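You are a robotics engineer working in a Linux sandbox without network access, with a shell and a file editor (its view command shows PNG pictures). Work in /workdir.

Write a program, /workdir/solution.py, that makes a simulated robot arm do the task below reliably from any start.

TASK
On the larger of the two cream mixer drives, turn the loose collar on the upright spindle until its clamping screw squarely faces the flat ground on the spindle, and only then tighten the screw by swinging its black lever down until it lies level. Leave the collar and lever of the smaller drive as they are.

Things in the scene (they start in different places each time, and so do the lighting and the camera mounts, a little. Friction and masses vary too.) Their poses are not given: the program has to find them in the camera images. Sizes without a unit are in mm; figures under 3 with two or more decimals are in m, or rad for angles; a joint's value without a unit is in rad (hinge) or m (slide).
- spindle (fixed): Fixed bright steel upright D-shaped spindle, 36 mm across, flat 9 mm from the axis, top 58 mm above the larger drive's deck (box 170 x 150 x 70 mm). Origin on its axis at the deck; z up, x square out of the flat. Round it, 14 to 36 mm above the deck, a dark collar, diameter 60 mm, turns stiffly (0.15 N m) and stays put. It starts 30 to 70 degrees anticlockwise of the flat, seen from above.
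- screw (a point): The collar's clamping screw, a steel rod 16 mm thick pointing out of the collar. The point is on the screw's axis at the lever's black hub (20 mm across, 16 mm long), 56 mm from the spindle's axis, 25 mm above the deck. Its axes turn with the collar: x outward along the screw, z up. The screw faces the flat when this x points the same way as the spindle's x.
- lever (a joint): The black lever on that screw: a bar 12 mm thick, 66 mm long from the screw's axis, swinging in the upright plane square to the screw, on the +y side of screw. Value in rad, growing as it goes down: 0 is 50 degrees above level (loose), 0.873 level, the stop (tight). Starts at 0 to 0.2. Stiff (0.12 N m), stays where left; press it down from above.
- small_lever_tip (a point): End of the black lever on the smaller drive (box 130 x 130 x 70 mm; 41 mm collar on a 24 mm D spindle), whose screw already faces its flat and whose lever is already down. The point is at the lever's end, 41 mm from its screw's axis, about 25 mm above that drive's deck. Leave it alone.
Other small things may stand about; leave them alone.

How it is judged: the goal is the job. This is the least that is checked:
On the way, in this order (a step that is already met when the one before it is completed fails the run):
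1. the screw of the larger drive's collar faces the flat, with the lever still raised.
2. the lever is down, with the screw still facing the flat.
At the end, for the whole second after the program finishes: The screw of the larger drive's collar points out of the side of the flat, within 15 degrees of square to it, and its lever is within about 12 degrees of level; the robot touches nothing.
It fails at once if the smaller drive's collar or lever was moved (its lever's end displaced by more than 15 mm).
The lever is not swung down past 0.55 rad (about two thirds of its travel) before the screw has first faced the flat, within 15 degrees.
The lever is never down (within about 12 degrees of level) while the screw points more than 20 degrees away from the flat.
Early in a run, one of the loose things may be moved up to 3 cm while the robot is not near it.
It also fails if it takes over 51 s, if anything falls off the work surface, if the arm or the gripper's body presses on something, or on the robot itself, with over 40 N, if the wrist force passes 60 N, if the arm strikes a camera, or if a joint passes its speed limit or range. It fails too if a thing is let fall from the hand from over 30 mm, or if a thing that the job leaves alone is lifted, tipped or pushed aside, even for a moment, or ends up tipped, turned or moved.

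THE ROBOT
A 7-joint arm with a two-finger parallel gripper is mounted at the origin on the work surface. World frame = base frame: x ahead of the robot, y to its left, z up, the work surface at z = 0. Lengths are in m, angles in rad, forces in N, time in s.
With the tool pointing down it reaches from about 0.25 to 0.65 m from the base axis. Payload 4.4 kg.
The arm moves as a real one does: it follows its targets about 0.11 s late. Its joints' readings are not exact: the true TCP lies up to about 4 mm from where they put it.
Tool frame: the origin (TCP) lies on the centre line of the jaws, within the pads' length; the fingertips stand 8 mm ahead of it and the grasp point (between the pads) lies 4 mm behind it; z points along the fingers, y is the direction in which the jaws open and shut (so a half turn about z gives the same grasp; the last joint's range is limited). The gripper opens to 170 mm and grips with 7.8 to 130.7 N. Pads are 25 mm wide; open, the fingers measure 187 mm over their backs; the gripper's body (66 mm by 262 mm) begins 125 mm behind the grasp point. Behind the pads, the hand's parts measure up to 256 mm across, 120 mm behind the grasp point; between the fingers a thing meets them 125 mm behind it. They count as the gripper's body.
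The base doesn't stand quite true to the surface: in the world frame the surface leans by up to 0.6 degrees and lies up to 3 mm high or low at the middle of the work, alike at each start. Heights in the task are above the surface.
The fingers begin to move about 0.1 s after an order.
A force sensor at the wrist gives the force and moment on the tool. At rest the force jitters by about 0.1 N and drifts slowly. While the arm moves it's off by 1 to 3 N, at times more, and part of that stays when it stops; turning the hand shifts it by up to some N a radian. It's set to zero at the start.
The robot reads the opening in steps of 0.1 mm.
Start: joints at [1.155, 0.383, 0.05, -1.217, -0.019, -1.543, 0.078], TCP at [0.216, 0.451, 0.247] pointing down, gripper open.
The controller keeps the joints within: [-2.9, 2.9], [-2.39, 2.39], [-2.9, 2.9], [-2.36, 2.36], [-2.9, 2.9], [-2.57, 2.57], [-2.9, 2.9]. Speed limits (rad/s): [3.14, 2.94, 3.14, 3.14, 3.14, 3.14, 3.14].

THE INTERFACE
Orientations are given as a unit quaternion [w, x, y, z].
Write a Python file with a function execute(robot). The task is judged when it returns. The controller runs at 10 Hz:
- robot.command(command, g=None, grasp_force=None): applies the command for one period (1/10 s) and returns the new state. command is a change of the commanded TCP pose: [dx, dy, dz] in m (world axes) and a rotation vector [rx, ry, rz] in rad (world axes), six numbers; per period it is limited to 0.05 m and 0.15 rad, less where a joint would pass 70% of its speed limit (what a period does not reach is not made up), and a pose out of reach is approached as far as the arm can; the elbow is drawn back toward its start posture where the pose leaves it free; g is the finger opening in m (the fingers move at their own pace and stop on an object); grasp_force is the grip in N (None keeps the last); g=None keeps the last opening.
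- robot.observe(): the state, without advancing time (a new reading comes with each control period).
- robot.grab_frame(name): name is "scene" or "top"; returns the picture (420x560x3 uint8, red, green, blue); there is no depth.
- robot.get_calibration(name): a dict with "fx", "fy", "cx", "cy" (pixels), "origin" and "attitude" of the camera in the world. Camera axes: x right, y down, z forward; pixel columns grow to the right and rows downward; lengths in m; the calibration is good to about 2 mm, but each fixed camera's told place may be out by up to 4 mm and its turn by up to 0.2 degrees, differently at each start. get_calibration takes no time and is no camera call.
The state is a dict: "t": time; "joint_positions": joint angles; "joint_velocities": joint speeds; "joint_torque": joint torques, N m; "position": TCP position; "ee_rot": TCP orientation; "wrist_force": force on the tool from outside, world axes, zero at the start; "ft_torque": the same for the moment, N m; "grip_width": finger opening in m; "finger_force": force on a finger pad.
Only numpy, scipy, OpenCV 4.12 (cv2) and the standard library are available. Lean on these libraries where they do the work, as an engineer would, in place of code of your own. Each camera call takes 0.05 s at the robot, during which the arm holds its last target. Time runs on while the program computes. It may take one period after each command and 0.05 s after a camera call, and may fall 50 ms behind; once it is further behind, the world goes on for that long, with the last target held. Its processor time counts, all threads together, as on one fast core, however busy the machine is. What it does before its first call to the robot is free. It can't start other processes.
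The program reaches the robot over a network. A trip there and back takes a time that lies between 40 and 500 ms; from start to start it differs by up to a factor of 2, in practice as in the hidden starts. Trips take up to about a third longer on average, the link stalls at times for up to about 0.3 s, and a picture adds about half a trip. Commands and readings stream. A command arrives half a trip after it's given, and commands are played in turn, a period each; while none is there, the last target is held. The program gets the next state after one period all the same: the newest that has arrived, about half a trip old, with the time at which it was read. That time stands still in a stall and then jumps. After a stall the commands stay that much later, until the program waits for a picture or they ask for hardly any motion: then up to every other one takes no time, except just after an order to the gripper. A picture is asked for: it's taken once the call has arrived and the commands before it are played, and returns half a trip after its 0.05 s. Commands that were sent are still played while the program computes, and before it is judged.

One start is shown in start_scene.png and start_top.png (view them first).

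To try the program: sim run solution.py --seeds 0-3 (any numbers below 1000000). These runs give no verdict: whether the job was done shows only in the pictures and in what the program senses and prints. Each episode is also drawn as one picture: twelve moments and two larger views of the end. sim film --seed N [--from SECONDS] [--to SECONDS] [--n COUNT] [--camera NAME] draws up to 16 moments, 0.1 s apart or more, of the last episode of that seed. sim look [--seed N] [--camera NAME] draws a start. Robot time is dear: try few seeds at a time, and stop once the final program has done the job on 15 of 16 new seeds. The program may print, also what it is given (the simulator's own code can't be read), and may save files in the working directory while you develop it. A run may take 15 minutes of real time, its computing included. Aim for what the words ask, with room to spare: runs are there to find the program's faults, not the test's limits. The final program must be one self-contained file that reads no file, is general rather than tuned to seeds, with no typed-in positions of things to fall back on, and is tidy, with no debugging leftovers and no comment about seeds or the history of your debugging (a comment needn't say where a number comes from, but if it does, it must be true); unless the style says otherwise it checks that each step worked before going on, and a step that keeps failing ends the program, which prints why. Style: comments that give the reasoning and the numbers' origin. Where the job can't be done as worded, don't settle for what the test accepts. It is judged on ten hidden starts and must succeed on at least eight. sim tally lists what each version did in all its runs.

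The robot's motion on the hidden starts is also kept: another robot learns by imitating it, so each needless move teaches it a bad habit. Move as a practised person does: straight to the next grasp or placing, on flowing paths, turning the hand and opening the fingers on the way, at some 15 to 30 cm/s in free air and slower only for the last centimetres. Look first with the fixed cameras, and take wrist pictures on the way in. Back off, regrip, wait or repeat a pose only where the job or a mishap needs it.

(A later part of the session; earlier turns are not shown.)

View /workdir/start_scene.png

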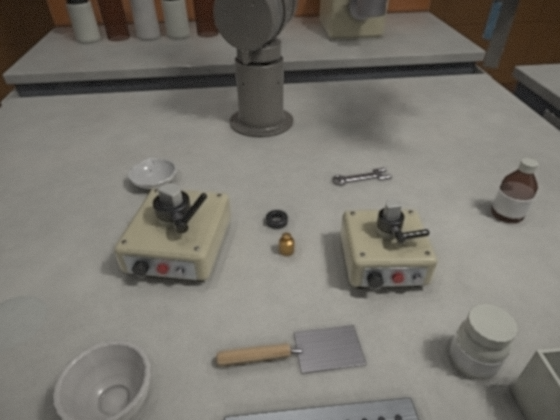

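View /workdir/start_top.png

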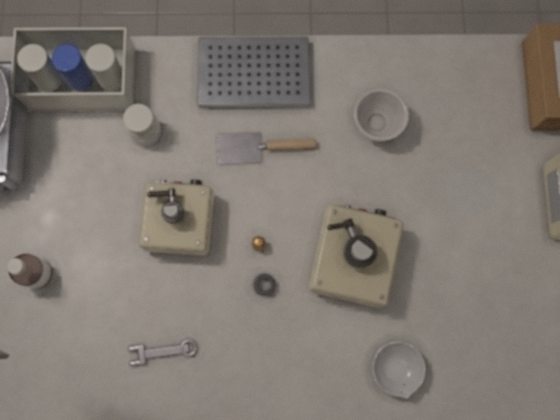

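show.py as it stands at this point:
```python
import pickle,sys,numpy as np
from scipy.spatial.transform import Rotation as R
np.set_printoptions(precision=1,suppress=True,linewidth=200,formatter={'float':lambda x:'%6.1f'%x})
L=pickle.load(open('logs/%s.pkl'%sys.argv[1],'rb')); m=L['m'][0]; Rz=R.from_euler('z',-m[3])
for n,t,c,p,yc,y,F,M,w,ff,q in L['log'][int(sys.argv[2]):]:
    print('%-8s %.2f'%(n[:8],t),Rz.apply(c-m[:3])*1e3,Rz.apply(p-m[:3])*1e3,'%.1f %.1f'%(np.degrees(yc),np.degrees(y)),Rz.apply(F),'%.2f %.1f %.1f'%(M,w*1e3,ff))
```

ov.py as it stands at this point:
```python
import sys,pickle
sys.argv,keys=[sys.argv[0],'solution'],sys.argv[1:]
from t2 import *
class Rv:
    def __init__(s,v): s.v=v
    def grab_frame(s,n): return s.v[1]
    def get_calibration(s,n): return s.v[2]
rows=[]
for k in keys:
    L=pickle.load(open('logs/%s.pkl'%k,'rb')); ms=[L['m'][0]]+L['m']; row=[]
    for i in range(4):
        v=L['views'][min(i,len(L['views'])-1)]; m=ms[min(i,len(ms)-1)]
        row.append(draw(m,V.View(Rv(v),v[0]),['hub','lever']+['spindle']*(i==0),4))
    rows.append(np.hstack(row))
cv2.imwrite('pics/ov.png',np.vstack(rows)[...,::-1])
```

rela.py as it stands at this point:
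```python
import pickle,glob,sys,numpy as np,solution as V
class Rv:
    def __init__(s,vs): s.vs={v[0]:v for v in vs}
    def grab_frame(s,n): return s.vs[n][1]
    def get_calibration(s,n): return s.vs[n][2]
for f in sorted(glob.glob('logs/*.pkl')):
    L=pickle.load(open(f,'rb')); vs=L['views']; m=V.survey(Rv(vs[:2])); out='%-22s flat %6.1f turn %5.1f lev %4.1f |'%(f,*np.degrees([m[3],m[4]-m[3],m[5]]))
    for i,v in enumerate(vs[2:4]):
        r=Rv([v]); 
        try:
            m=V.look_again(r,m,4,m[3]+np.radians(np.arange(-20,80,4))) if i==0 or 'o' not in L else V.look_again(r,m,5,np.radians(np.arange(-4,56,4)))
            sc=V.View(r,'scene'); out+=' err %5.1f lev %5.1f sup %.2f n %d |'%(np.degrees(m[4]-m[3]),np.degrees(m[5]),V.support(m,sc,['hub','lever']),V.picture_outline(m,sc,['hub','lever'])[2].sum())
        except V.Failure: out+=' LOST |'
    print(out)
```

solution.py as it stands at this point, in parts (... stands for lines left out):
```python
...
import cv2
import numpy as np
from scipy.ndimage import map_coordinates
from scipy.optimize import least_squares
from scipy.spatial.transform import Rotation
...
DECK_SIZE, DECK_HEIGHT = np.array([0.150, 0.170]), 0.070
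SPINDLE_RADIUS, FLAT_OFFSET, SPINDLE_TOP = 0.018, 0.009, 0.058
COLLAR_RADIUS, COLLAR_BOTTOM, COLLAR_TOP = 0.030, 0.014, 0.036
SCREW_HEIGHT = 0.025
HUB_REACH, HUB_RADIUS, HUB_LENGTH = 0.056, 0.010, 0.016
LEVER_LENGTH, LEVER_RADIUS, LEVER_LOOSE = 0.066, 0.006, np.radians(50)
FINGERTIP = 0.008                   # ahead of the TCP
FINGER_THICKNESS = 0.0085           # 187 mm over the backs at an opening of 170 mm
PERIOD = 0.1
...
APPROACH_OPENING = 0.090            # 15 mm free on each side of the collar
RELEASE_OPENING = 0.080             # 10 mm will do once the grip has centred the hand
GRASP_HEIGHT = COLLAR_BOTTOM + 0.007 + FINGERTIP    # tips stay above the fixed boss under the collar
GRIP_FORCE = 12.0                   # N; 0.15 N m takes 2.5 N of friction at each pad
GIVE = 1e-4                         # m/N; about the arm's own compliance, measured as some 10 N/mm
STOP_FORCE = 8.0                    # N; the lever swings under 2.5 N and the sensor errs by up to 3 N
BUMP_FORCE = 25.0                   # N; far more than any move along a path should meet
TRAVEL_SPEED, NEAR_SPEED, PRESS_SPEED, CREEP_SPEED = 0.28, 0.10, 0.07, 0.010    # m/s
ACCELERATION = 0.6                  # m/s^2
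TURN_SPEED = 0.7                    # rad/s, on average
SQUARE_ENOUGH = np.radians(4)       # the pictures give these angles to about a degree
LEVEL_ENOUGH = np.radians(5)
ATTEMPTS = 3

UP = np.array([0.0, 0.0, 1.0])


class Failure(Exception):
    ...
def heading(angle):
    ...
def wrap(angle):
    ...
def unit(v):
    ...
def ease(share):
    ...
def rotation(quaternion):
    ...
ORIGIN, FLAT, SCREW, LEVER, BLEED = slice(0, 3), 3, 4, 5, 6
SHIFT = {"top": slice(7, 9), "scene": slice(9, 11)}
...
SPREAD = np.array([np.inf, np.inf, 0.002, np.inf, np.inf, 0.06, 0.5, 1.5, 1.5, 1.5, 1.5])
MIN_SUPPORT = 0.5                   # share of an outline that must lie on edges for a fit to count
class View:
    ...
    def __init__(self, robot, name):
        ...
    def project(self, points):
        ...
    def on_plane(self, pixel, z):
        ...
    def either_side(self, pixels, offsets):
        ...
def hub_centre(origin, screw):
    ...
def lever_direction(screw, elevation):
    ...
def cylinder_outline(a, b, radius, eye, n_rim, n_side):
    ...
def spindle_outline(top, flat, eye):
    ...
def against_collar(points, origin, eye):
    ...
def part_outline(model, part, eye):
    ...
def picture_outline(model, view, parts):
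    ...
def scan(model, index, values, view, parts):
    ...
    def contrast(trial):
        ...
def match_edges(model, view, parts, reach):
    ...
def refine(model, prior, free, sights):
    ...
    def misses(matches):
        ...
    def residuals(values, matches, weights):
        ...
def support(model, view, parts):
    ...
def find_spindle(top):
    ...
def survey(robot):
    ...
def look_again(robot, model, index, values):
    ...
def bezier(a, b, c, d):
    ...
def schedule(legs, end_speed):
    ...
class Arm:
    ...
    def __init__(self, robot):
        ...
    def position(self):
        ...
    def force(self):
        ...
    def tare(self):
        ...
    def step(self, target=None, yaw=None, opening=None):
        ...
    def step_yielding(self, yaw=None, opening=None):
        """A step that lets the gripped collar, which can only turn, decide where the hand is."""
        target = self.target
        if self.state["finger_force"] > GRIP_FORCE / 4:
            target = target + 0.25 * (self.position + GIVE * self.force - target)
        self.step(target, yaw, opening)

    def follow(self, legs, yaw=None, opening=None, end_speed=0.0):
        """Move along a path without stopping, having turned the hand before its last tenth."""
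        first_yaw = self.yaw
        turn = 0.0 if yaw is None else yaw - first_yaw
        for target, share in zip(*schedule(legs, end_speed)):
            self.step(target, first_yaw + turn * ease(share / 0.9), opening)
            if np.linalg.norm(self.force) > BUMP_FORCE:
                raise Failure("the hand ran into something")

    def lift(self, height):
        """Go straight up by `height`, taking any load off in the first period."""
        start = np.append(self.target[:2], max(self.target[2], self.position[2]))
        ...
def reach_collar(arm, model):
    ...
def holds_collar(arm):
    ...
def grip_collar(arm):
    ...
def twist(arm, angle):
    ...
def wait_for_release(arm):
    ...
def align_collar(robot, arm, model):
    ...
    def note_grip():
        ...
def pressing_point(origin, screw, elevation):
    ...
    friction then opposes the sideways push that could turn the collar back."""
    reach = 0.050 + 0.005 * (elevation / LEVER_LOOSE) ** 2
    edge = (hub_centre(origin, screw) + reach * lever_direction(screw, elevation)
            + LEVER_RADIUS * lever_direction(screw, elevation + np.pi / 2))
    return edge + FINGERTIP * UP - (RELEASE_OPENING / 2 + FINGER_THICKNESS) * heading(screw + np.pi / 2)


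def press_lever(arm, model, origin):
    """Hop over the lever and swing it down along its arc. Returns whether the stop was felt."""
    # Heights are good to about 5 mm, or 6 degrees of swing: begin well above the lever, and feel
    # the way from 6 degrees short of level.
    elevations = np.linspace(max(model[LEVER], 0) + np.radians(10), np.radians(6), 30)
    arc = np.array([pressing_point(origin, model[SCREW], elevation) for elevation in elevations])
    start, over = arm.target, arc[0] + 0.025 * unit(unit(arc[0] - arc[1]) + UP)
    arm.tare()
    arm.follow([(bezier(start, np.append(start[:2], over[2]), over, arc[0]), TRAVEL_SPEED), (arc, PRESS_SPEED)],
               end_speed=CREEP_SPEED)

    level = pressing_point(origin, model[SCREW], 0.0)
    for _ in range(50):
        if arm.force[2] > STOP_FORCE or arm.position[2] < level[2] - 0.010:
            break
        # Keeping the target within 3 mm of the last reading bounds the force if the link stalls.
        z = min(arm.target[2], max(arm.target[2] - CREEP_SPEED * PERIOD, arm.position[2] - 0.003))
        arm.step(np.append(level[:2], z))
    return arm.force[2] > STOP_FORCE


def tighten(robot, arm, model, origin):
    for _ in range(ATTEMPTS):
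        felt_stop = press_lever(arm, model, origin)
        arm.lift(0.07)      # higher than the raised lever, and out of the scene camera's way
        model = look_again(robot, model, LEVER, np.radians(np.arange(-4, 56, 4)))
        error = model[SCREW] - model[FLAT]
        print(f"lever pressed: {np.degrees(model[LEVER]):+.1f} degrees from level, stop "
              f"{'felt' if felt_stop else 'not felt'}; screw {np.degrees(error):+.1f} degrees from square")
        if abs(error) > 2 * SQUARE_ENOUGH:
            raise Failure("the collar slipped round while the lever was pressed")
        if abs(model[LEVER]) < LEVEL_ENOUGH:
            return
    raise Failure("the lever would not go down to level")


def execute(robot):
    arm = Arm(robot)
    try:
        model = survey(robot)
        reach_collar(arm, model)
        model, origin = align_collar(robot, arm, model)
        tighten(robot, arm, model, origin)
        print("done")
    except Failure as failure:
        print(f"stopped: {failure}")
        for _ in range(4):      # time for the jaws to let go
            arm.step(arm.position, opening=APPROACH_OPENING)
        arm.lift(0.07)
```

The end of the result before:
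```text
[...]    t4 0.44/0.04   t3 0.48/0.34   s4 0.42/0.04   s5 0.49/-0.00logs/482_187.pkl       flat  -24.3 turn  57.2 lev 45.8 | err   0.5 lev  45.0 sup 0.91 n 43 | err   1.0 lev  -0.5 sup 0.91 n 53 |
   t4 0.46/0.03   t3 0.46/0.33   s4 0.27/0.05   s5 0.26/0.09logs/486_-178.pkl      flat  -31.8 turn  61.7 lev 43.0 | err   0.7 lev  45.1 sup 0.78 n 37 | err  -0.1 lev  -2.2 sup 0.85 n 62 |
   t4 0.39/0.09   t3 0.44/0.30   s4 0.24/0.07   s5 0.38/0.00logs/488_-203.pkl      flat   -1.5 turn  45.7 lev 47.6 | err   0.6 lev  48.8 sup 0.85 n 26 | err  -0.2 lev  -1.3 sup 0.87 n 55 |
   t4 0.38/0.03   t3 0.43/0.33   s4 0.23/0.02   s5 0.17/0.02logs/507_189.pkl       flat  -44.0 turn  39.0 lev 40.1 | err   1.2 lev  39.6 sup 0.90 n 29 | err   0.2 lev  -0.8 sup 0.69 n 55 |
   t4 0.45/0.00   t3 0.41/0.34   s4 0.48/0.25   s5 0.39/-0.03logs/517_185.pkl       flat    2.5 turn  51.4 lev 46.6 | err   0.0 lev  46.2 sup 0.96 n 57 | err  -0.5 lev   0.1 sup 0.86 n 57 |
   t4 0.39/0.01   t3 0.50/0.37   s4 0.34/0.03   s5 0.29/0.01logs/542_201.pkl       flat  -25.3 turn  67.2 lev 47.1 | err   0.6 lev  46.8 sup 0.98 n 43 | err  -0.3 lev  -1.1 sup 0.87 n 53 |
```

```bash
cd /workdir; python3 - <<'E'
s=open('solution.py').read()
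def rep(a,b):
    global s
    assert s.count(a)==1,a
    s=s.replace(a,b)
rep('''    arm.tare()
    arm.follow([(bezier(start, np.append(start[:2], over[2]), over, arc[0]), TRAVEL_SPEED), (arc, PRESS_SPEED)],
               end_speed=CREEP_SPEED)
''','''    # Square the hand to the screw again, in case the collar slipped in the jaws.
    yaw = arm.yaw + wrap(2 * (model[SCREW] - arm.yaw)) / 2
    arm.tare()
    arm.follow([(bezier(start, np.append(start[:2], over[2]), over, arc[0]), TRAVEL_SPEED), (arc, PRESS_SPEED)],
               yaw, end_speed=CREEP_SPEED)
''')
rep('''    def follow(self, legs, yaw=None, opening=None, end_speed=0.0):
        """Move along a path without stopping, having turned the hand before its last tenth."""
        first_yaw = self.yaw
        turn = 0.0 if yaw is None else yaw - first_yaw
        for target, share in zip(*schedule(legs, end_speed)):
            self.step(target, first_yaw + turn * ease(share / 0.9), opening)
''','''    def follow(self, legs, yaw, opening=None, end_speed=0.0):
        """Move along a path without stopping, turning the hand in the first three quarters of it."""
        first_yaw = self.yaw
        for target, share in zip(*schedule(legs, end_speed)):
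            self.step(target, first_yaw + (yaw - first_yaw) * ease(share / 0.75), opening)
''')
a=s.index('def execute')
s=s[:a]+'''def execute(robot):
    arm = None
    try:
        model = survey(robot)
        arm = Arm(robot)
        reach_collar(arm, model)
        model, origin = align_collar(robot, arm, model)
        tighten(robot, arm, model, origin)
        print("done")
    except Failure as failure:
        print(f"stopped: {failure}")
        if arm is not None:     # let go and leave the hand clear of the drive
            for _ in range(4):
                arm.step(arm.position, opening=APPROACH_OPENING)
            arm.lift(0.07)
'''
open('solution.py','w').write(s)
E
cat > stop.py <<'E'
import pickle,glob,numpy as np
for f in sorted(glob.glob('logs/*.pkl')):
    L=pickle.load(open(f,'rb')); m=L['m'][0]
    P=[l for l in L['log'] if l[0]=='press_lever']; k=[l for l in P if l[6][2]>7]
    T=[l for l in L['log'] if l[0]=='twist']
    if k: print(f,'stop z rel %.1f abs %.1f'%((k[0][3][2]-m[2])*1e3-39,k[0][3][2]*1e3-109),'twist meanF %.1f'%np.mean([np.linalg.norm(l[6]) for l in T]),'q7',np.round([min(l[10][6] for l in L['log']),max(l[10][6] for l in L['log'])],2),'max dt %.2f'%np.diff([l[1] for l in L['log']]).max())
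E
python3 stop.py
cat solution.py dbg_tail.py > flt.py; cat >> flt.py <<'E'
_tw=twist; _n=[0,0]
def twist(arm,a):
    _n[0]+=1; _tw(arm,a*(0.7 if _n[0]==1 else 1))
_pl=press_lever
def press_lever(arm,m,o):
    _n[1]+=1; return _pl(arm,m,o+UP*0.022*(_n[1]==1))
E
sim run flt.py --seeds 8
```

```text
logs/465_-208.pkl stop z rel -0.1 abs -0.6 twist meanF 15.4 q7 [-1.03  0.08] max dt 0.23
logs/469_-205.pkl stop z rel -0.0 abs -0.7 twist meanF 17.0 q7 [-1.3   0.08] max dt 0.25
logs/482_187.pkl stop z rel 1.0 abs 1.9 twist meanF 15.4 q7 [-0.2   0.78] max dt 0.38
logs/486_-178.pkl stop z rel -0.0 abs -0.4 twist meanF 17.9 q7 [-0.91  0.25] max dt 0.32
logs/488_-203.pkl stop z rel 2.1 abs -0.2 twist meanF 17.9 q7 [-1.2   0.08] max dt 0.26
logs/507_189.pkl stop z rel 1.4 abs 1.8 twist meanF 19.4 q7 [0.01 1.13] max dt 0.63
logs/517_185.pkl stop z rel 0.9 abs 1.8 twist meanF 18.4 q7 [-0.57  0.35] max dt 0.23
logs/542_201.pkl stop z rel 0.5 abs 1.2 twist meanF 14.1 q7 [-0.34  0.81] max dt 0.35
seed 8: ran (15.29 s, 0.29 s of it while the program computed)
  peaks (forces smoothed over 0.04 s; joint_speed as a share of its limit): {'wrist_N': 23.42, 'joint_speed': 0.29}
  printed:
    model [491.3 227.8  69.1] [-18.8  36.1  43.5] [0.1 0.4 0.9 0.4 0.9]
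    collar turned: screw +16.9 degrees from square to the flat
    collar turned: screw +3.3 degrees from square to the flat
    felt-seen [-0.   0.3 -0. ] lever 42.5
    lever pressed: +6.0 degrees from level, stop not felt; screw +1.3 degrees from square
    lever pressed: -0.6 degrees from level, stop felt; screw +1.6 degrees from square
    done
    log 491_227
    {'reach_collar': (3.1, 23), 'grip_collar': (22.1, 12), 'twist': (24.0, 17), 'align_collar': (24.7, 2), 'wait_for_release': (2.2, 2), 'press_lever': (10.3, 56), 'lift': (12.4, 14)}
seed 8 drawn, picture: /workdir/pics/film_21_8.png
1 run
```

```bash
cd /workdir; python3 show.py 491_227 36 | head -68
```

View /workdir/pics/film_21_8.png

```text
twist    4.22 [   0.1    0.6   29.4] [   0.3    0.5   28.0] 6.0 25.0 [   4.0   11.0  -13.2] 0.15 59.9 11.9
twist    4.33 [   0.2    0.9   28.7] [   0.3    0.5   28.0] 1.7 19.5 [   1.0    8.2   -8.8] 0.15 59.9 12.0
twist    4.42 [   0.3    1.0   28.3] [   0.4    0.5   28.0] -1.2 13.9 [  -5.2    3.7   -1.3] 0.15 59.9 12.0
twist    4.53 [   0.2    1.0   28.2] [   0.4    0.5   27.9] -2.3 8.6 [  -8.3    2.5    4.3] 0.14 59.9 12.0
twist    4.62 [   0.0    0.9   28.2] [   0.4    0.5   27.9] -2.3 3.9 [  -9.3    1.3   12.4] 0.14 59.9 12.0
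align_co 4.72 [   0.0    0.9   28.2] [   0.4    0.4   27.8] -2.3 0.5 [ -11.2    0.6   15.5] 0.12 59.9 12.0
wait_for 5.14 [   0.0    0.9   28.2] [  -0.4    1.9   27.3] -2.3 -2.3 [  -1.2    1.3    0.1] -0.01 78.9 0.0
grip_col 5.24 [   0.0    0.9   28.2] [   0.1    1.6   27.2] -2.3 -2.3 [  -0.8    1.5    0.2] -0.01 79.9 0.0
grip_col 5.34 [   0.0    0.9   28.2] [   0.5    1.8   26.9] -2.3 -2.3 [  -1.2    1.3   -0.1] -0.02 76.3 0.0
grip_col 5.44 [   0.0    0.9   28.2] [   0.7    2.1   26.5] -2.3 -2.3 [  -1.0    1.3    0.1] -0.02 69.0 0.0
grip_col 5.55 [   0.0    0.9   28.2] [   1.0    1.5   26.1] -2.3 -2.3 [   0.2   -7.3    1.0] 0.01 61.5 4.2
grip_col 5.64 [   0.3    0.9   27.7] [   1.1    0.6   26.2] -2.3 -2.3 [  10.0    5.4  -18.9] 0.08 59.9 11.9
twist    5.74 [   0.7    0.9   26.9] [   1.1    0.6   26.3] -4.1 -2.4 [  10.0    5.8  -15.8] 0.09 59.9 12.0
twist    5.84 [   1.1    1.0   26.3] [   1.1    0.6   26.2] -8.3 -3.3 [   6.2    4.7   -8.3] 0.15 59.9 12.0
twist    5.94 [   1.2    1.0   26.1] [   1.1    0.5   26.2] -13.3 -5.9 [   6.5    3.4   -7.8] 0.16 59.9 12.0
twist    6.04 [   1.4    1.0   25.9] [   0.9    0.3   26.5] -17.4 -10.1 [   3.4   10.7  -18.6] 0.14 59.9 11.9
twist    6.14 [   1.3    1.1   25.6] [  -0.0    0.2   27.0] -19.2 -14.5 [   2.3   12.4  -20.0] 0.12 59.9 11.9
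twist    6.24 [   1.1    1.2   25.4] [  -0.2    0.2   27.5] -19.2 -17.5 [   1.4   13.0  -20.1] 0.11 59.9 11.9
align_co 6.34 [   1.1    1.2   25.4] [  -0.2    0.2   27.5] -19.2 -18.7 [   2.3   13.8  -20.4] 0.12 59.9 11.9
wait_for 6.58 [   1.1    1.2   25.4] [  -0.1   -0.1   27.6] -19.2 -19.2 [  -0.9    2.0   -0.3] -0.02 78.9 0.0
press_le 6.67 [   1.1    1.2   28.7] [  -0.3    0.2   27.5] -19.2 -19.3 [  -1.3    2.0   -0.1] -0.02 79.9 0.0
press_le 6.78 [   1.3    1.0   36.8] [   0.6    1.4   27.7] -19.1 -19.2 [  -1.8    1.9   -0.2] -0.01 80.0 0.0
press_le 6.88 [   2.4    0.5   50.9] [   0.8    1.3   30.1] -18.8 -19.1 [  -1.2    1.3   -0.7] -0.03 80.0 0.0
press_le 6.97 [   5.9   -1.1   70.4] [   0.7   -0.0   39.0] -18.2 -19.0 [  -1.3    1.7   -1.8] -0.01 80.0 0.0
press_le 7.08 [  13.5   -4.5   91.2] [   3.3   -0.5   56.1] -17.2 -18.5 [  -0.2    2.7   -1.3] -0.02 80.0 0.0
press_le 7.17 [  23.6   -8.8  105.6] [   8.6   -2.0   75.5] -16.5 -17.7 [  -1.5    2.2    0.8] -0.01 80.0 0.0
press_le 7.27 [  34.9  -13.2  113.4] [  16.7   -4.7   92.4] -16.0 -17.0 [  -0.9    1.3   -0.8] -0.02 80.0 0.0
press_le 7.38 [  45.6  -16.7  115.1] [  28.7   -8.8  108.0] -15.7 -16.3 [  -1.8    1.6   -1.2] -0.01 80.0 0.0
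press_le 7.47 [  53.2  -18.1  111.7] [  40.6  -12.4  118.0] -15.5 -16.0 [  -1.9    2.5    4.2] -0.02 80.0 0.0
press_le 7.58 [  56.7  -16.9  105.1] [  50.2  -15.5  118.1] -15.5 -15.8 [  -0.9    2.2    2.1] -0.01 80.0 0.0
press_le 7.67 [  56.7  -12.8   99.5] [  54.2  -17.9  111.2] -15.5 -15.7 [  -0.8    2.1    0.6] -0.01 80.0 0.0
press_le 7.78 [  56.5   -8.5   94.2] [  54.8  -17.0  104.2] -15.5 -15.5 [  -1.4    3.2   -0.0] 0.00 80.0 0.0
press_le 7.88 [  56.3   -4.6   88.6] [  57.6  -11.8   98.9] -15.5 -15.6 [  -0.8    2.2   -0.2] -0.01 80.0 0.0
press_le 7.97 [  56.1   -1.4   82.6] [  59.0   -8.1   94.3] -15.5 -15.7 [  -0.7    1.9    1.1] -0.02 80.0 0.0
press_le 8.07 [  55.9    1.3   76.4] [  58.2   -4.3   87.8] -15.5 -15.7 [  -1.3    2.0   -0.2] -0.02 80.0 0.0
press_le 8.18 [  55.8    3.3   69.9] [  57.4   -0.1   81.4] -15.5 -15.6 [  -1.8    4.1    6.5] -0.05 80.0 3.0
press_le 8.28 [  55.8    4.1   66.2] [  57.5    4.2   75.5] -15.5 -15.5 [   1.3    7.9    6.4] -0.16 80.0 3.2
press_le 8.38 [  55.7    5.0   66.2] [  57.6    6.3   70.5] -15.5 -15.5 [  -0.0    6.3    4.5] -0.16 80.0 2.8
press_le 8.47 [  55.7    5.0   66.2] [  56.7    6.4   67.7] -15.5 -15.5 [   0.5    4.6    2.7] -0.10 80.0 1.6
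press_le 8.57 [  55.7    5.0   65.2] [  56.2    6.4   67.0] -15.5 -15.4 [   0.7    2.6    2.6] -0.10 80.0 1.2
press_le 8.68 [  55.7    5.0   64.2] [  55.1    6.4   66.2] -15.5 -15.3 [   1.1    2.9    2.3] -0.11 80.0 1.1
press_le 8.78 [  55.7    5.0   63.2] [  54.0    6.5   65.0] -15.5 -15.3 [  -0.2    2.5    2.0] -0.11 80.0 1.0
press_le 8.88 [  55.7    5.0   62.2] [  54.2    6.8   63.8] -15.5 -15.3 [   0.2    3.9    2.7] -0.07 80.0 1.1
press_le 8.97 [  55.7    5.0   61.2] [  54.3    6.6   62.9] -15.5 -15.3 [  -0.8    3.4    2.5] -0.01 80.0 1.0
press_le 9.07 [  55.7    5.0   60.2] [  54.5    5.9   61.8] -15.5 -15.4 [  -1.5    2.7    2.9] 0.01 80.0 1.1
press_le 9.18 [  55.7    5.0   59.2] [  54.9    5.5   60.9] -15.5 -15.4 [  -1.9    2.6    2.5] 0.02 80.0 1.1
press_le 9.28 [  55.7    5.0   58.2] [  55.2    5.3   59.9] -15.5 -15.5 [  -2.4    3.3    2.6] 0.03 80.0 1.1
press_le 9.38 [  55.7    5.0   57.2] [  55.5    5.2   59.1] -15.5 -15.5 [  -2.0    3.3    3.2] 0.02 80.0 1.1
press_le 9.47 [  55.7    5.0   56.2] [  55.6    5.3   58.2] -15.5 -15.5 [  -2.7    3.5    2.4] 0.03 80.0 1.1
press_le 9.55 [  55.7    5.0   55.2] [  55.7    5.4   57.5] -15.5 -15.5 [  -2.9    3.5    2.6] 0.03 80.0 1.1
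press_le 9.67 [  55.7    5.0   54.5] [  55.8    5.4   56.5] -15.5 -15.5 [  -2.1    3.3    2.7] 0.02 80.0 1.1
press_le 9.77 [  55.7    5.0   53.5] [  55.9    5.4   55.7] -15.5 -15.5 [  -1.5    3.7    3.0] 0.01 80.0 1.1
press_le 9.88 [  55.7    5.0   52.7] [  55.9    5.4   55.0] -15.5 -15.5 [  -1.7    3.8    3.1] 0.01 80.0 1.1
press_le 9.97 [  55.7    5.0   52.0] [  56.0    5.4   54.2] -15.5 -15.5 [  -1.6    3.5    2.7] 0.00 80.0 1.1
press_le 10.07 [  55.7    5.0   51.2] [  56.0    5.4   53.5] -15.5 -15.5 [  -1.9    3.5    2.8] 0.00 80.0 1.2
press_le 10.18 [  55.7    5.0   50.5] [  56.0    5.4   52.8] -15.5 -15.5 [  -2.0    3.7    2.9] -0.01 80.0 1.2
press_le 10.28 [  55.7    5.0   49.8] [  56.0    5.4   52.2] -15.5 -15.5 [  -1.4    4.4    3.1] -0.00 80.0 1.2
press_le 10.38 [  55.7    5.0   49.2] [  56.0    5.4   51.6] -15.5 -15.5 [  -1.4    3.9    2.8] -0.01 80.0 1.2
press_le 10.47 [  55.7    5.0   48.6] [  56.0    5.4   50.4] -15.5 -15.5 [  -1.1    4.1    2.5] -0.03 80.0 1.2
lift     10.57 [  55.7    5.0   53.7] [  55.9    5.1   49.2] -15.5 -15.5 [  -0.8    3.7    2.2] -0.04 80.0 1.2
lift     10.67 [  55.7    5.0   61.9] [  55.9    5.1   49.1] -15.5 -15.5 [  -1.4    3.3    2.9] -0.01 80.0 1.1
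lift     10.78 [  55.7    5.0   76.1] [  54.5    3.5   51.2] -15.5 -15.5 [  -1.0    1.8   -1.7] -0.02 80.0 0.0
lift     10.88 [  55.7    5.0   94.7] [  53.8    2.9   60.1] -15.5 -15.5 [  -1.2    2.7   -3.0] -0.02 80.0 0.0
lift     10.98 [  55.7    5.0  108.9] [  54.6    3.7   78.1] -15.5 -15.5 [  -2.6    2.0   -0.2] -0.02 80.0 0.0
lift     11.02 [  55.7    5.0  117.2] [  54.9    4.0   84.1] -15.5 -15.5 [  -0.7    2.7   -0.3] -0.02 80.0 0.0
lift     11.02 [  55.7    5.0  120.4] [  54.9    4.0   84.1] -15.5 -15.5 [  -0.7    2.7   -0.3] -0.02 80.0 0.0
press_le 11.53 [  55.7    4.9  117.7] [  55.7    5.1  119.5] -15.5 -15.5 [  -0.6    1.9    0.5] -0.01 80.0 0.0
press_le 11.63 [  55.7    4.8  110.0] [  55.7    5.2  120.0] -15.7 -15.5 [  -1.0    1.6   -0.1] -0.01 80.0 0.0
Exception ignored on flushing sys.stdout:
BrokenPipeError: [Errno 32] Broken pipe
```

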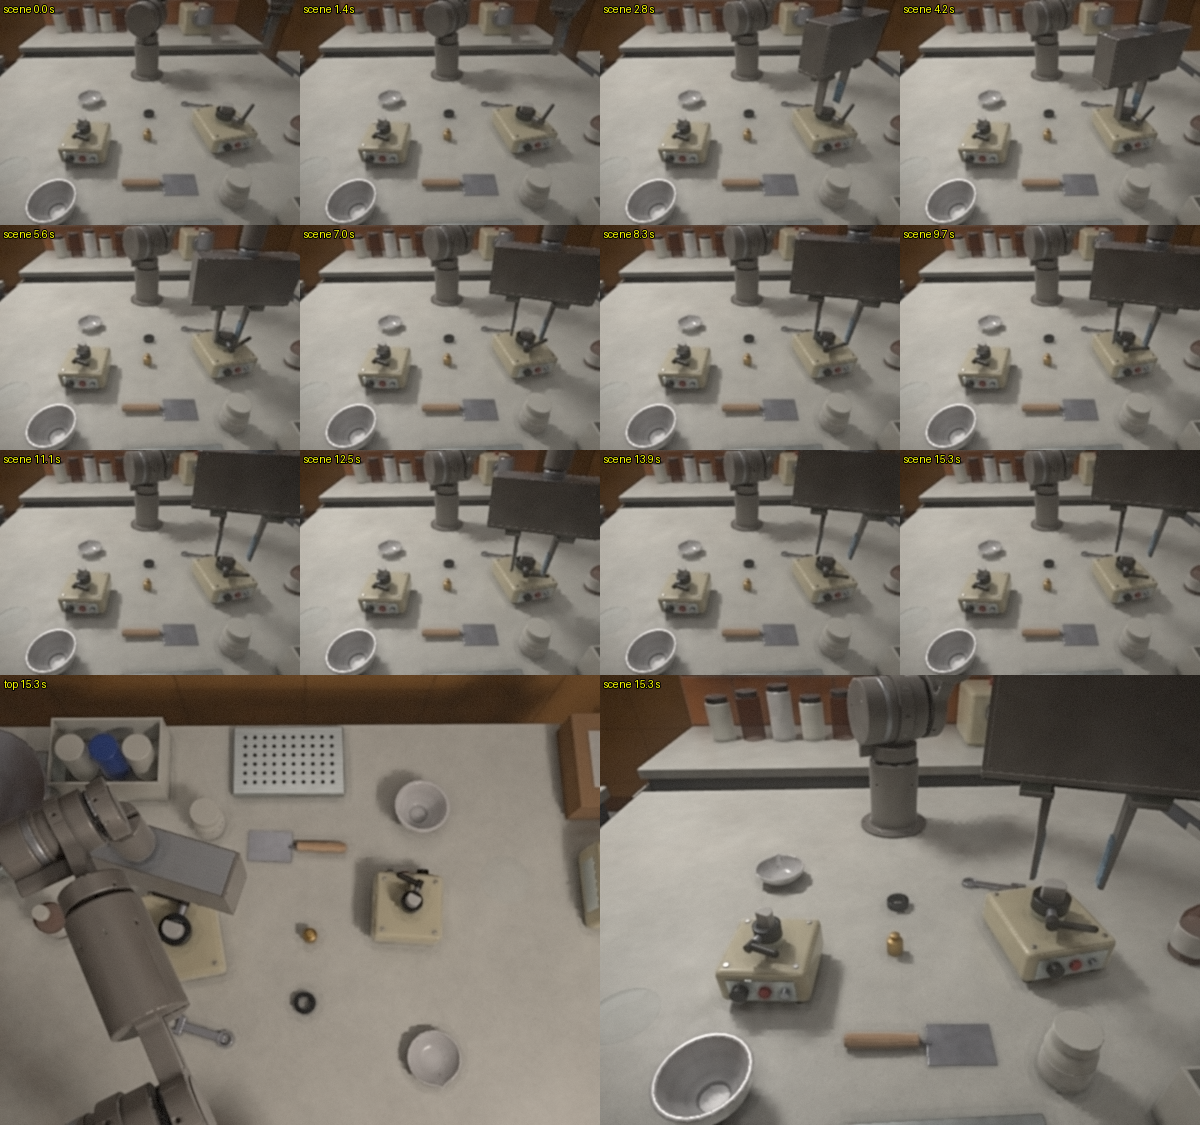

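```bash
cd /workdir; sed -i 's/^SQUARE_ENOUGH = np.radians(4) /SQUARE_ENOUGH = np.radians(5) /; s/# the pictures give these angles to about a degree/# the pictures give these angles to a degree or two/' solution.py; sed -n '14,42p;255,460p' solution.py; sim run solution.py --seeds 100-107 | grep -v drawn
```

```text

# Sizes from the task description, in m. Heights of parts are above the drive's deck.
DECK_SIZE, DECK_HEIGHT = np.array([0.150, 0.170]), 0.070
SPINDLE_RADIUS, FLAT_OFFSET, SPINDLE_TOP = 0.018, 0.009, 0.058
COLLAR_RADIUS, COLLAR_BOTTOM, COLLAR_TOP = 0.030, 0.014, 0.036
SCREW_HEIGHT = 0.025
HUB_REACH, HUB_RADIUS, HUB_LENGTH = 0.056, 0.010, 0.016
LEVER_LENGTH, LEVER_RADIUS, LEVER_LOOSE = 0.066, 0.006, np.radians(50)
FINGERTIP = 0.008                   # ahead of the TCP
FINGER_THICKNESS = 0.0085           # 187 mm over the backs at an opening of 170 mm
PERIOD = 0.1

# Cameras and joint readings together can misplace the collar by about 10 mm.
APPROACH_OPENING = 0.090            # 15 mm free on each side of the collar
RELEASE_OPENING = 0.080             # 10 mm will do once the grip has centred the hand
GRASP_HEIGHT = COLLAR_BOTTOM + 0.007 + FINGERTIP    # tips stay above the fixed boss under the collar
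GRIP_FORCE = 12.0                   # N; 0.15 N m takes 2.5 N of friction at each pad
GIVE = 1e-4                         # m/N; about the arm's own compliance, measured as some 10 N/mm
STOP_FORCE = 8.0                    # N; the lever swings under 2.5 N and the sensor errs by up to 3 N
BUMP_FORCE = 25.0                   # N; far more than any move along a path should meet
TRAVEL_SPEED, NEAR_SPEED, PRESS_SPEED, CREEP_SPEED = 0.28, 0.10, 0.07, 0.010    # m/s
ACCELERATION = 0.6                  # m/s^2
TURN_SPEED = 0.7                    # rad/s, on average
SQUARE_ENOUGH = np.radians(5)       # the pictures give these angles to a degree or two
LEVEL_ENOUGH = np.radians(5)
ATTEMPTS = 3

UP = np.array([0.0, 0.0, 1.0])

    if misfit > 0.025:      # the smaller drive is 40 mm shorter
        return None

    # On that deck, the collar is the dark ring with a bright middle and a bright surround.
    z, middle = DECK_HEIGHT + COLLAR_TOP, hull.mean(axis=0)
    pixel_size = np.linalg.norm(top.on_plane(middle + [1, 0], z) - top.on_plane(middle, z))
    radius = np.hypot(*np.mgrid[-24:25, -24:25]) * pixel_size
    ring = (radius > SPINDLE_RADIUS + 0.003) & (radius < COLLAR_RADIUS)
    bright = (radius < FLAT_OFFSET + 0.003) | ((radius > COLLAR_RADIUS) & (radius < COLLAR_RADIUS + 0.007))
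    score = cv2.filter2D(top.light, -1, bright / bright.sum() - ring / ring.sum())
    deck = cv2.fillConvexPoly(np.zeros_like(cream), hull, 1)
    return top.on_plane(np.array(cv2.minMaxLoc(score, deck)[3], float), z) - COLLAR_TOP * UP


def survey(robot):
    """Fit the whole model to pictures from both cameras, before the arm is in the way."""
    dark = ["collar", "hub", "lever"]
    for _ in range(ATTEMPTS):
        top, scene = View(robot, "top"), View(robot, "scene")
        origin = find_spindle(top)
        if origin is None:
            continue
        prior = np.zeros(len(SPREAD))
        prior[ORIGIN], prior[LEVER] = origin, LEVER_LOOSE - 0.1
        model = scan(prior, SCREW, np.radians(np.arange(-180, 180, 4)), top, ["hub", "lever"])
        # The screw starts 30 to 70 degrees anticlockwise of the flat.
        model = scan(model, FLAT, model[SCREW] - np.radians(np.arange(10, 95, 5)), top, ["spindle"])
        column, row = range(len(model))[SHIFT["scene"]]
        for index in (column, row, column):
            model = scan(model, index, np.arange(-8, 9), scene, dark)
        model = refine(model, prior, np.arange(len(model)), [(top, dark + ["spindle"]), (scene, dark)])
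        checks = [(top, ["collar"]), (top, ["spindle"]), (top, ["hub", "lever"]), (scene, ["hub", "lever"])]
        if all(support(model, view, parts) > MIN_SUPPORT for view, parts in checks):
            return model
    raise Failure("could not make out the larger drive's spindle, collar and lever in the pictures")


def look_again(robot, model, index, values):
    """Measure screw and lever anew after a move that should have set entry `index` to one of `values`.

    The hand hides them from the top camera, so this uses the scene camera, with the spindle where
    that camera saw it before: its calibration error then cancels."""
    parts = ["hub", "lever"]
    for _ in range(ATTEMPTS):
        scene = View(robot, "scene")
        rough = scan(model, index, values, scene, ["lever"] if index == LEVER else parts)
        seen = refine(rough, rough, [SCREW, LEVER], [(scene, parts)])
        if support(seen, scene, parts) > MIN_SUPPORT:
            return seen
    raise Failure("lost sight of the lever")


# ------------------------------------------------------------------------------------- moving

def bezier(a, b, c, d):
    t = np.linspace(0, 1, 80)[:, None]
    return (1 - t) ** 3 * a + 3 * (1 - t) ** 2 * t * b + 3 * (1 - t) * t ** 2 * c + t ** 3 * d


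def schedule(legs, end_speed):
    """One position per period along joined legs of (points, top speed), and the share of the way done."""
    points = np.vstack([legs[0][0][:1]] + [leg[1:] for leg, _ in legs])
    limit = np.concatenate([[0.0]] + [np.full(len(leg) - 1, speed) for leg, speed in legs])
    limit[-1] = end_speed
    steps = np.diff(points, axis=0)
    lengths = np.linalg.norm(steps, axis=1)
    way = np.append(0, np.cumsum(lengths))
    # Slow down in bends, then in good time before and after every slow point.
    curvature = np.linalg.norm(np.diff(unit(steps), axis=0), axis=1) / lengths[1:]
    limit[1:-1] = np.minimum(limit[1:-1], np.maximum(np.sqrt(ACCELERATION / (curvature + 1e-6)), PRESS_SPEED))
    speed = np.sqrt(np.min(limit ** 2 + 2 * ACCELERATION * np.abs(way[:, None] - way), axis=1))
    times = np.append(0, np.cumsum(2 * lengths / (speed[1:] + speed[:-1])))
    ticks = np.linspace(0, times[-1], int(np.ceil(times[-1] / PERIOD)) + 1)[1:]
    return np.column_stack([np.interp(ticks, times, x) for x in points.T]), np.interp(ticks, times, way) / way[-1]


class Arm:
    """Absolute targets for a tool that points down; `yaw` is the heading of the tool's x axis."""

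    def __init__(self, robot):
        self.robot = robot
        self.state = robot.observe()
        self.target = np.array(self.state["position"])
        self.attitude = rotation(self.state["ee_rot"])
        x_axis = self.attitude.apply([1, 0, 0])
        self.yaw = np.arctan2(x_axis[1], x_axis[0])
        self.tare()

    @property
    def position(self):
        return np.asarray(self.state["position"])

    @property
    def force(self):
        return self.state["wrist_force"] - self.force_offset

    def tare(self):
        """Zero the force reading, which shifts as the arm moves. Call it with the hand free."""
        self.force_offset = np.array(self.state["wrist_force"])

    def step(self, target=None, yaw=None, opening=None):
        target = self.target if target is None else target
        self.yaw = self.yaw if yaw is None else yaw
        attitude = Rotation.from_euler("xz", [np.pi, self.yaw])
        change = np.append(target - self.target, (attitude * self.attitude.inv()).as_rotvec())
        self.state = self.robot.command(change, opening, GRIP_FORCE)
        self.target, self.attitude = target, attitude

    def step_yielding(self, yaw=None, opening=None):
        """A step that lets the gripped collar, which can only turn, decide where the hand is."""
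        target = self.target
        if self.state["finger_force"] > GRIP_FORCE / 4:
            target = target + 0.25 * (self.position + GIVE * self.force - target)
        self.step(target, yaw, opening)

    def follow(self, legs, yaw, opening=None, end_speed=0.0):
        """Move along a path without stopping, turning the hand in the first three quarters of it."""
        first_yaw = self.yaw
        for target, share in zip(*schedule(legs, end_speed)):
            self.step(target, first_yaw + (yaw - first_yaw) * ease(share / 0.75), opening)
            if np.linalg.norm(self.force) > BUMP_FORCE:
                raise Failure("the hand ran into something")

    def lift(self, height):
        """Go straight up by `height`, taking any load off in the first period."""
        start = np.append(self.target[:2], max(self.target[2], self.position[2]))
        for target in schedule([(np.linspace(start, start + height * UP, 20), TRAVEL_SPEED)], 0.0)[0]:
            self.step(target)


def reach_collar(arm, model):
    """Swing over to the drive and come down round the collar, the fingers either side of the screw."""
    origin = model[ORIGIN]
    # Of the two equal grasps, take the one that keeps the last joint nearer the middle of its range.
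    middle = (model[SCREW] + model[FLAT]) / 2 - np.arctan2(origin[1], origin[0])
    yaw = model[SCREW] + np.pi * (np.cos(middle) < 0)
    # The way is straight down from where the fingertips are level with the raised lever's end.
    start, grasp = arm.target, origin + GRASP_HEIGHT * UP
    above = origin + (SCREW_HEIGHT + LEVER_LENGTH * np.sin(LEVER_LOOSE) + FINGERTIP) * UP
    corner = np.append(origin[:2], max(start[2], above[2] + 0.08))
    near = grasp + 0.025 * UP
    arm.follow([(bezier(start, start + 0.65 * (corner - start), corner, above), TRAVEL_SPEED),
                (np.linspace(above, near, 10), TRAVEL_SPEED), (np.linspace(near, grasp, 10), NEAR_SPEED)],
               arm.yaw + wrap(yaw - arm.yaw), APPROACH_OPENING)


def holds_collar(arm):
    return arm.state["finger_force"] > GRIP_FORCE / 2 and abs(arm.state["grip_width"] - 2 * COLLAR_RADIUS) < 0.002


def grip_collar(arm):
    """Close on the collar, gently at the end since one finger may get there first."""
    for count in range(30):
        arm.step_yielding(opening=max(0.072 - 0.007 * count, 0.050))
        if holds_collar(arm):
            return
    raise Failure(f"no grip on the collar: the jaws stopped at {1000 * arm.state['grip_width']:.0f} mm")


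def twist(arm, angle):
    """Turn the hand by `angle` about its own axis and let the lagging arm catch up."""
    first_yaw = arm.yaw
    count = max(4, int(np.ceil(abs(angle) / TURN_SPEED / PERIOD)))
    for share in np.linspace(0, 1, count + 1)[1:]:
        arm.step_yielding(first_yaw + angle * ease(share))
    arm.step_yielding()


def wait_for_release(arm):
    for _ in range(20):
        if arm.state["grip_width"] > RELEASE_OPENING - 0.010:
            return
        arm.step()
    raise Failure("the jaws did not open")


def align_collar(robot, arm, model):
    """Turn the screw to face the flat. Returns the new model and the spindle's origin as felt."""
    # Each grip puts the spindle's axis midway between the pads, in the arm's own coordinates. The
    # pictures' estimate, about a fifth as exact, fills in what the grips leave open.
    rows, values = list(0.2 * np.eye(3)), list(0.2 * model[ORIGIN])

    def note_grip():
        rows.append(heading(arm.yaw + np.pi / 2))
        values.append(rows[-1] @ arm.position)

    for _ in range(ATTEMPTS):
        grip_collar(arm)
        note_grip()
        twist(arm, model[FLAT] - model[SCREW])
        note_grip()
        # The picture is taken while the jaws open, so the check adds little waiting.
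        arm.step(opening=RELEASE_OPENING)
        model = look_again(robot, model, SCREW, model[FLAT] + np.radians(np.arange(-20, 80, 4)))
        wait_for_release(arm)
        error = model[SCREW] - model[FLAT]
        print(f"collar turned: screw {np.degrees(error):+.1f} degrees from square to the flat")
        if abs(error) < SQUARE_ENOUGH:
            return model, np.linalg.lstsq(np.array(rows), np.array(values), rcond=None)[0]
    raise Failure("the collar would not turn to face the flat; the lever is left raised")


def pressing_point(origin, screw, elevation):
    """TCP that puts the outer edge of one open finger's tip on the lever at this elevation.

    The lever rises outward, so it is the outer edge that touches. The contact stays near the end,
seed 100: ran (9.74 s, 0.28 s of it while the program computed)
  peaks (forces smoothed over 0.04 s; joint_speed as a share of its limit): {'wrist_N': 24.12, 'joint_speed': 0.3}
  printed:
    collar turned: screw +0.6 degrees from square to the flat
    lever pressed: -1.3 degrees from level, stop felt; screw +1.7 degrees from square
    done
seed 101: ran (10.94 s, 0.28 s of it while the program computed)
  peaks (forces smoothed over 0.04 s; joint_speed as a share of its limit): {'wrist_N': 21.89, 'joint_speed': 0.29}
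  printed:
    collar turned: screw +0.4 degrees from square to the flat
    lever pressed: -1.0 degrees from level, stop felt; screw -0.6 degrees from square
    done
seed 102: ran (9.77 s, 0.28 s of it while the program computed)
  peaks (forces smoothed over 0.04 s; joint_speed as a share of its limit): {'wrist_N': 25.51, 'joint_speed': 0.28}
  printed:
    collar turned: screw +0.1 degrees from square to the flat
    lever pressed: +0.1 degrees from level, stop felt; screw -1.9 degrees from square
    done
seed 103: ran (11.02 s, 0.28 s of it while the program computed)
  peaks (forces smoothed over 0.04 s; joint_speed as a share of its limit): {'wrist_N': 22.44, 'joint_speed': 0.29}
  printed:
    collar turned: screw +0.7 degrees from square to the flat
    lever pressed: -0.8 degrees from level, stop felt; screw +0.1 degrees from square
    done
seed 104: ran (9.17 s, 0.27 s of it while the program computed)
  peaks (forces smoothed over 0.04 s; joint_speed as a share of its limit): {'wrist_N': 22.52, 'joint_speed': 0.28}
  printed:
    collar turned: screw -0.1 degrees from square to the flat
    lever pressed: -0.1 degrees from level, stop felt; screw +0.8 degrees from square
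    done
seed 105: ran (9.86 s, 0.29 s of it while the program computed)
  peaks (forces smoothed over 0.04 s; joint_speed as a share of its limit): {'wrist_N': 24.47, 'joint_speed': 0.29}
  printed:
    collar turned: screw +0.8 degrees from square to the flat
    lever pressed: -0.7 degrees from level, stop felt; screw -0.6 degrees from square
    done
seed 106: ran (11.77 s, 0.29 s of it while the program computed)
  peaks (forces smoothed over 0.04 s; joint_speed as a share of its limit): {'wrist_N': 26.81, 'joint_speed': 0.3}
  printed:
    collar turned: screw +0.5 degrees from square to the flat
    lever pressed: -1.2 degrees from level, stop felt; screw -0.7 degrees from square
    done
seed 107: ran (9.84 s, 0.28 s of it while the program computed)
  peaks (forces smoothed over 0.04 s; joint_speed as a share of its limit): {'wrist_N': 24.3, 'joint_speed': 0.3}
  printed:
    collar turned: screw +0.9 degrees from square to the flat
    lever pressed: -0.9 degrees from level, stop felt; screw +1.0 degrees from square
    done
8 run
```

```bash
cd /workdir; sim run solution.py --seeds 108-115; sim tally; ls pics | grep film
```

```text
seed 108: ran (9.54 s, 0.28 s of it while the program computed)
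  peaks (forces smoothed over 0.04 s; joint_speed as a share of its limit): {'wrist_N': 23.45, 'joint_speed': 0.3}
  printed:
    collar turned: screw +0.5 degrees from square to the flat
    lever pressed: -0.5 degrees from level, stop felt; screw +0.0 degrees from square
    done
seed 109: ran (11.47 s, 0.28 s of it while the program computed)
  peaks (forces smoothed over 0.04 s; joint_speed as a share of its limit): {'wrist_N': 23.25, 'joint_speed': 0.28}
  printed:
    collar turned: screw +0.6 degrees from square to the flat
    lever pressed: -1.3 degrees from level, stop felt; screw -0.4 degrees from square
    done
seed 110: ran (18.62 s, 0.3 s of it while the program computed)
  peaks (forces smoothed over 0.04 s; joint_speed as a share of its limit): {'wrist_N': 25.91, 'joint_speed': 0.3}
  printed:
    collar turned: screw +1.2 degrees from square to the flat
    lever pressed: +46.9 degrees from level, stop felt; screw +0.3 degrees from square
    lever pressed: +46.5 degrees from level, stop felt; screw -0.6 degrees from square
    lever pressed: +45.4 degrees from level, stop felt; screw -1.0 degrees from square
    stopped: the lever would not go down to level
seed 111: ran (9.93 s, 0.28 s of it while the program computed)
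  peaks (forces smoothed over 0.04 s; joint_speed as a share of its limit): {'wrist_N': 24.04, 'joint_speed': 0.3}
  printed:
    collar turned: screw +0.4 degrees from square to the flat
    lever pressed: -0.0 degrees from level, stop felt; screw +0.4 degrees from square
    done
seed 112: ran (9.77 s, 0.3 s of it while the program computed)
  peaks (forces smoothed over 0.04 s; joint_speed as a share of its limit): {'wrist_N': 26.14, 'joint_speed': 0.3}
  printed:
    collar turned: screw -0.5 degrees from square to the flat
    lever pressed: +0.3 degrees from level, stop felt; screw -0.0 degrees from square
    done
seed 113: ran (10.43 s, 0.27 s of it while the program computed)
  peaks (forces smoothed over 0.04 s; joint_speed as a share of its limit): {'wrist_N': 25.14, 'joint_speed': 0.29}
  printed:
    collar turned: screw +0.7 degrees from square to the flat
    lever pressed: -0.3 degrees from level, stop felt; screw +0.7 degrees from square
    done
seed 114: ran (10.66 s, 0.28 s of it while the program computed)
  peaks (forces smoothed over 0.04 s; joint_speed as a share of its limit): {'wrist_N': 23.41, 'joint_speed': 0.29}
  printed:
    collar turned: screw +0.5 degrees from square to the flat
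    lever pressed: -1.4 degrees from level, stop felt; screw -0.9 degrees from square
    done
seed 115: ran (11.27 s, 0.3 s of it while the program computed)
  peaks (forces smoothed over 0.04 s; joint_speed as a share of its limit): {'wrist_N': 27.05, 'joint_speed': 0.31}
  printed:
    collar turned: screw +0.3 degrees from square to the flat
    lever pressed: +0.0 degrees from level, stop felt; screw -0.8 degrees from square
    done
seed 108 drawn, picture: /workdir/pics/film_37_108.png
seed 109 drawn, picture: /workdir/pics/film_37_109.png
seed 110 drawn, picture: /workdir/pics/film_37_110.png
seed 111 drawn, picture: /workdir/pics/film_37_111.png
seed 112 drawn, picture: /workdir/pics/film_37_112.png
seed 113 drawn, picture: /workdir/pics/film_37_113.png
seed 114 drawn, picture: /workdir/pics/film_37_114.png
seed 115 drawn, picture: /workdir/pics/film_37_115.png
8 run
version 1, cap.py: 10 runs, on seeds 0-9; peak wrist force 0 N, highest fall 0 mm, largest shift of a thing to be left alone 0 mm
version 2, exp.py: 1 runs, on seeds 0; peak wrist force 33 N, highest fall 0 mm, largest shift of a thing to be left alone 0 mm
version 3, dbg.py: 2 runs, on seeds 0-1; peak wrist force 26 N, highest fall 0 mm, largest shift of a thing to be left alone 0 mm
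version 4, dbg.py: 7 runs, on seeds 1-7; peak wrist force 26 N, highest fall 0 mm, largest shift of a thing to be left alone 0 mm
version 5, flt.py: 1 runs, on seeds 8; peak wrist force 23 N, highest fall 0 mm, largest shift of a thing to be left alone 0 mm
version 6, solution.py as it stands: 16 runs, on seeds 100-115; peak wrist force 27 N, highest fall 0 mm, largest shift of a thing to be left alone 0 mm
film_11_0.png
film_13_0.png
film_13_1.png
film_20_1.png
film_20_2.png
film_20_3.png
film_20_4.png
film_20_5.png
film_20_6.png
film_20_7.png
film_21_8.png
film_29_100.png
film_29_101.png
film_29_102.png
film_29_103.png
film_29_104.png
film_29_105.png
film_29_106.png
film_29_107.png
film_37_108.png
film_37_109.png
film_37_110.png
film_37_111.png
film_37_112.png
film_37_113.png
film_37_114.png
film_37_115.png
```

View /workdir/pics/film_37_110.png

```bash
cd /workdir; cat solution.py dbg_tail.py > dbg.py; sim run dbg.py --seeds 110; python3 ov.py $(basename $(ls -t logs/*.pkl | head -1) .pkl)
```

View /workdir/pics/ov.png

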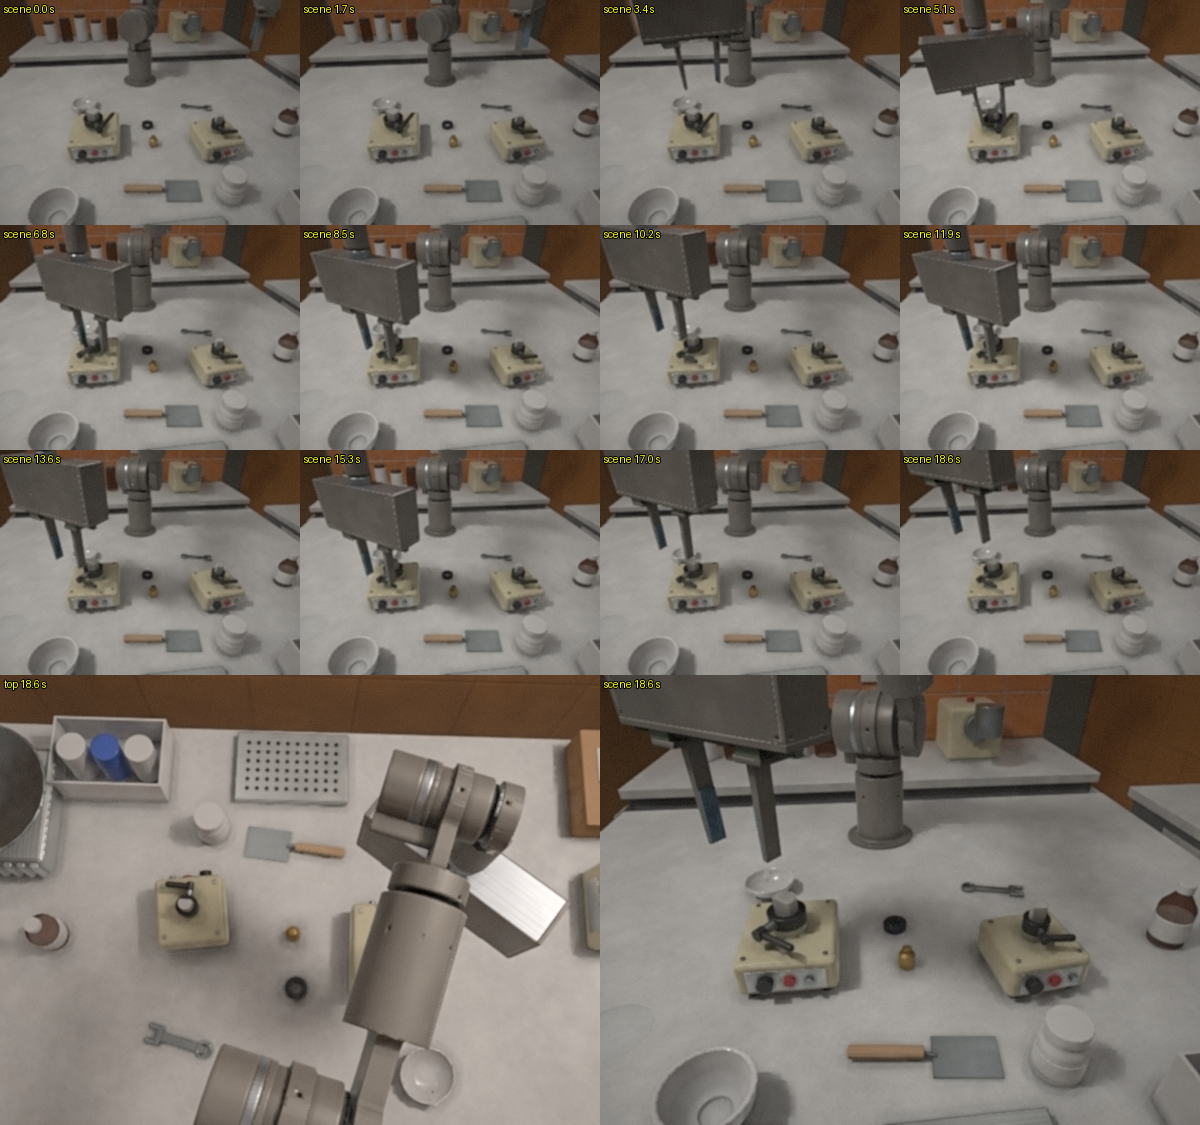

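```text
seed 110: ran (18.62 s, 0.28 s of it while the program computed)
  peaks (forces smoothed over 0.04 s; joint_speed as a share of its limit): {'wrist_N': 24.07, 'joint_speed': 0.3}
  printed:
    model [ 480.2 -178.6   67.6] [-36.  23.  42.] [0.1 0.1 1.3 0.3 2.5]
    collar turned: screw +1.2 degrees from square to the flat
    felt-seen [ 2.2 -0.5  0. ] lever 41.7
    lever pressed: +46.9 degrees from level, stop felt; screw +0.4 degrees from square
    lever pressed: +46.4 degrees from level, stop felt; screw -0.7 degrees from square
    lever pressed: +45.4 degrees from level, stop felt; screw -1.0 degrees from square
    stopped: the lever would not go down to level
    log 480_-178
    {'reach_collar': (3.7, 35), 'grip_collar': (8.5, 6), 'twist': (23.4, 16), 'align_collar': (11.4, 1), 'wait_for_release': (1.8, 1), 'press_lever': (13.7, 69), 'lift': (25.1, 28), 'execute': (2.7, 4)}
seed 110 drawn, picture: /workdir/pics/film_38_110.png
1 run
```

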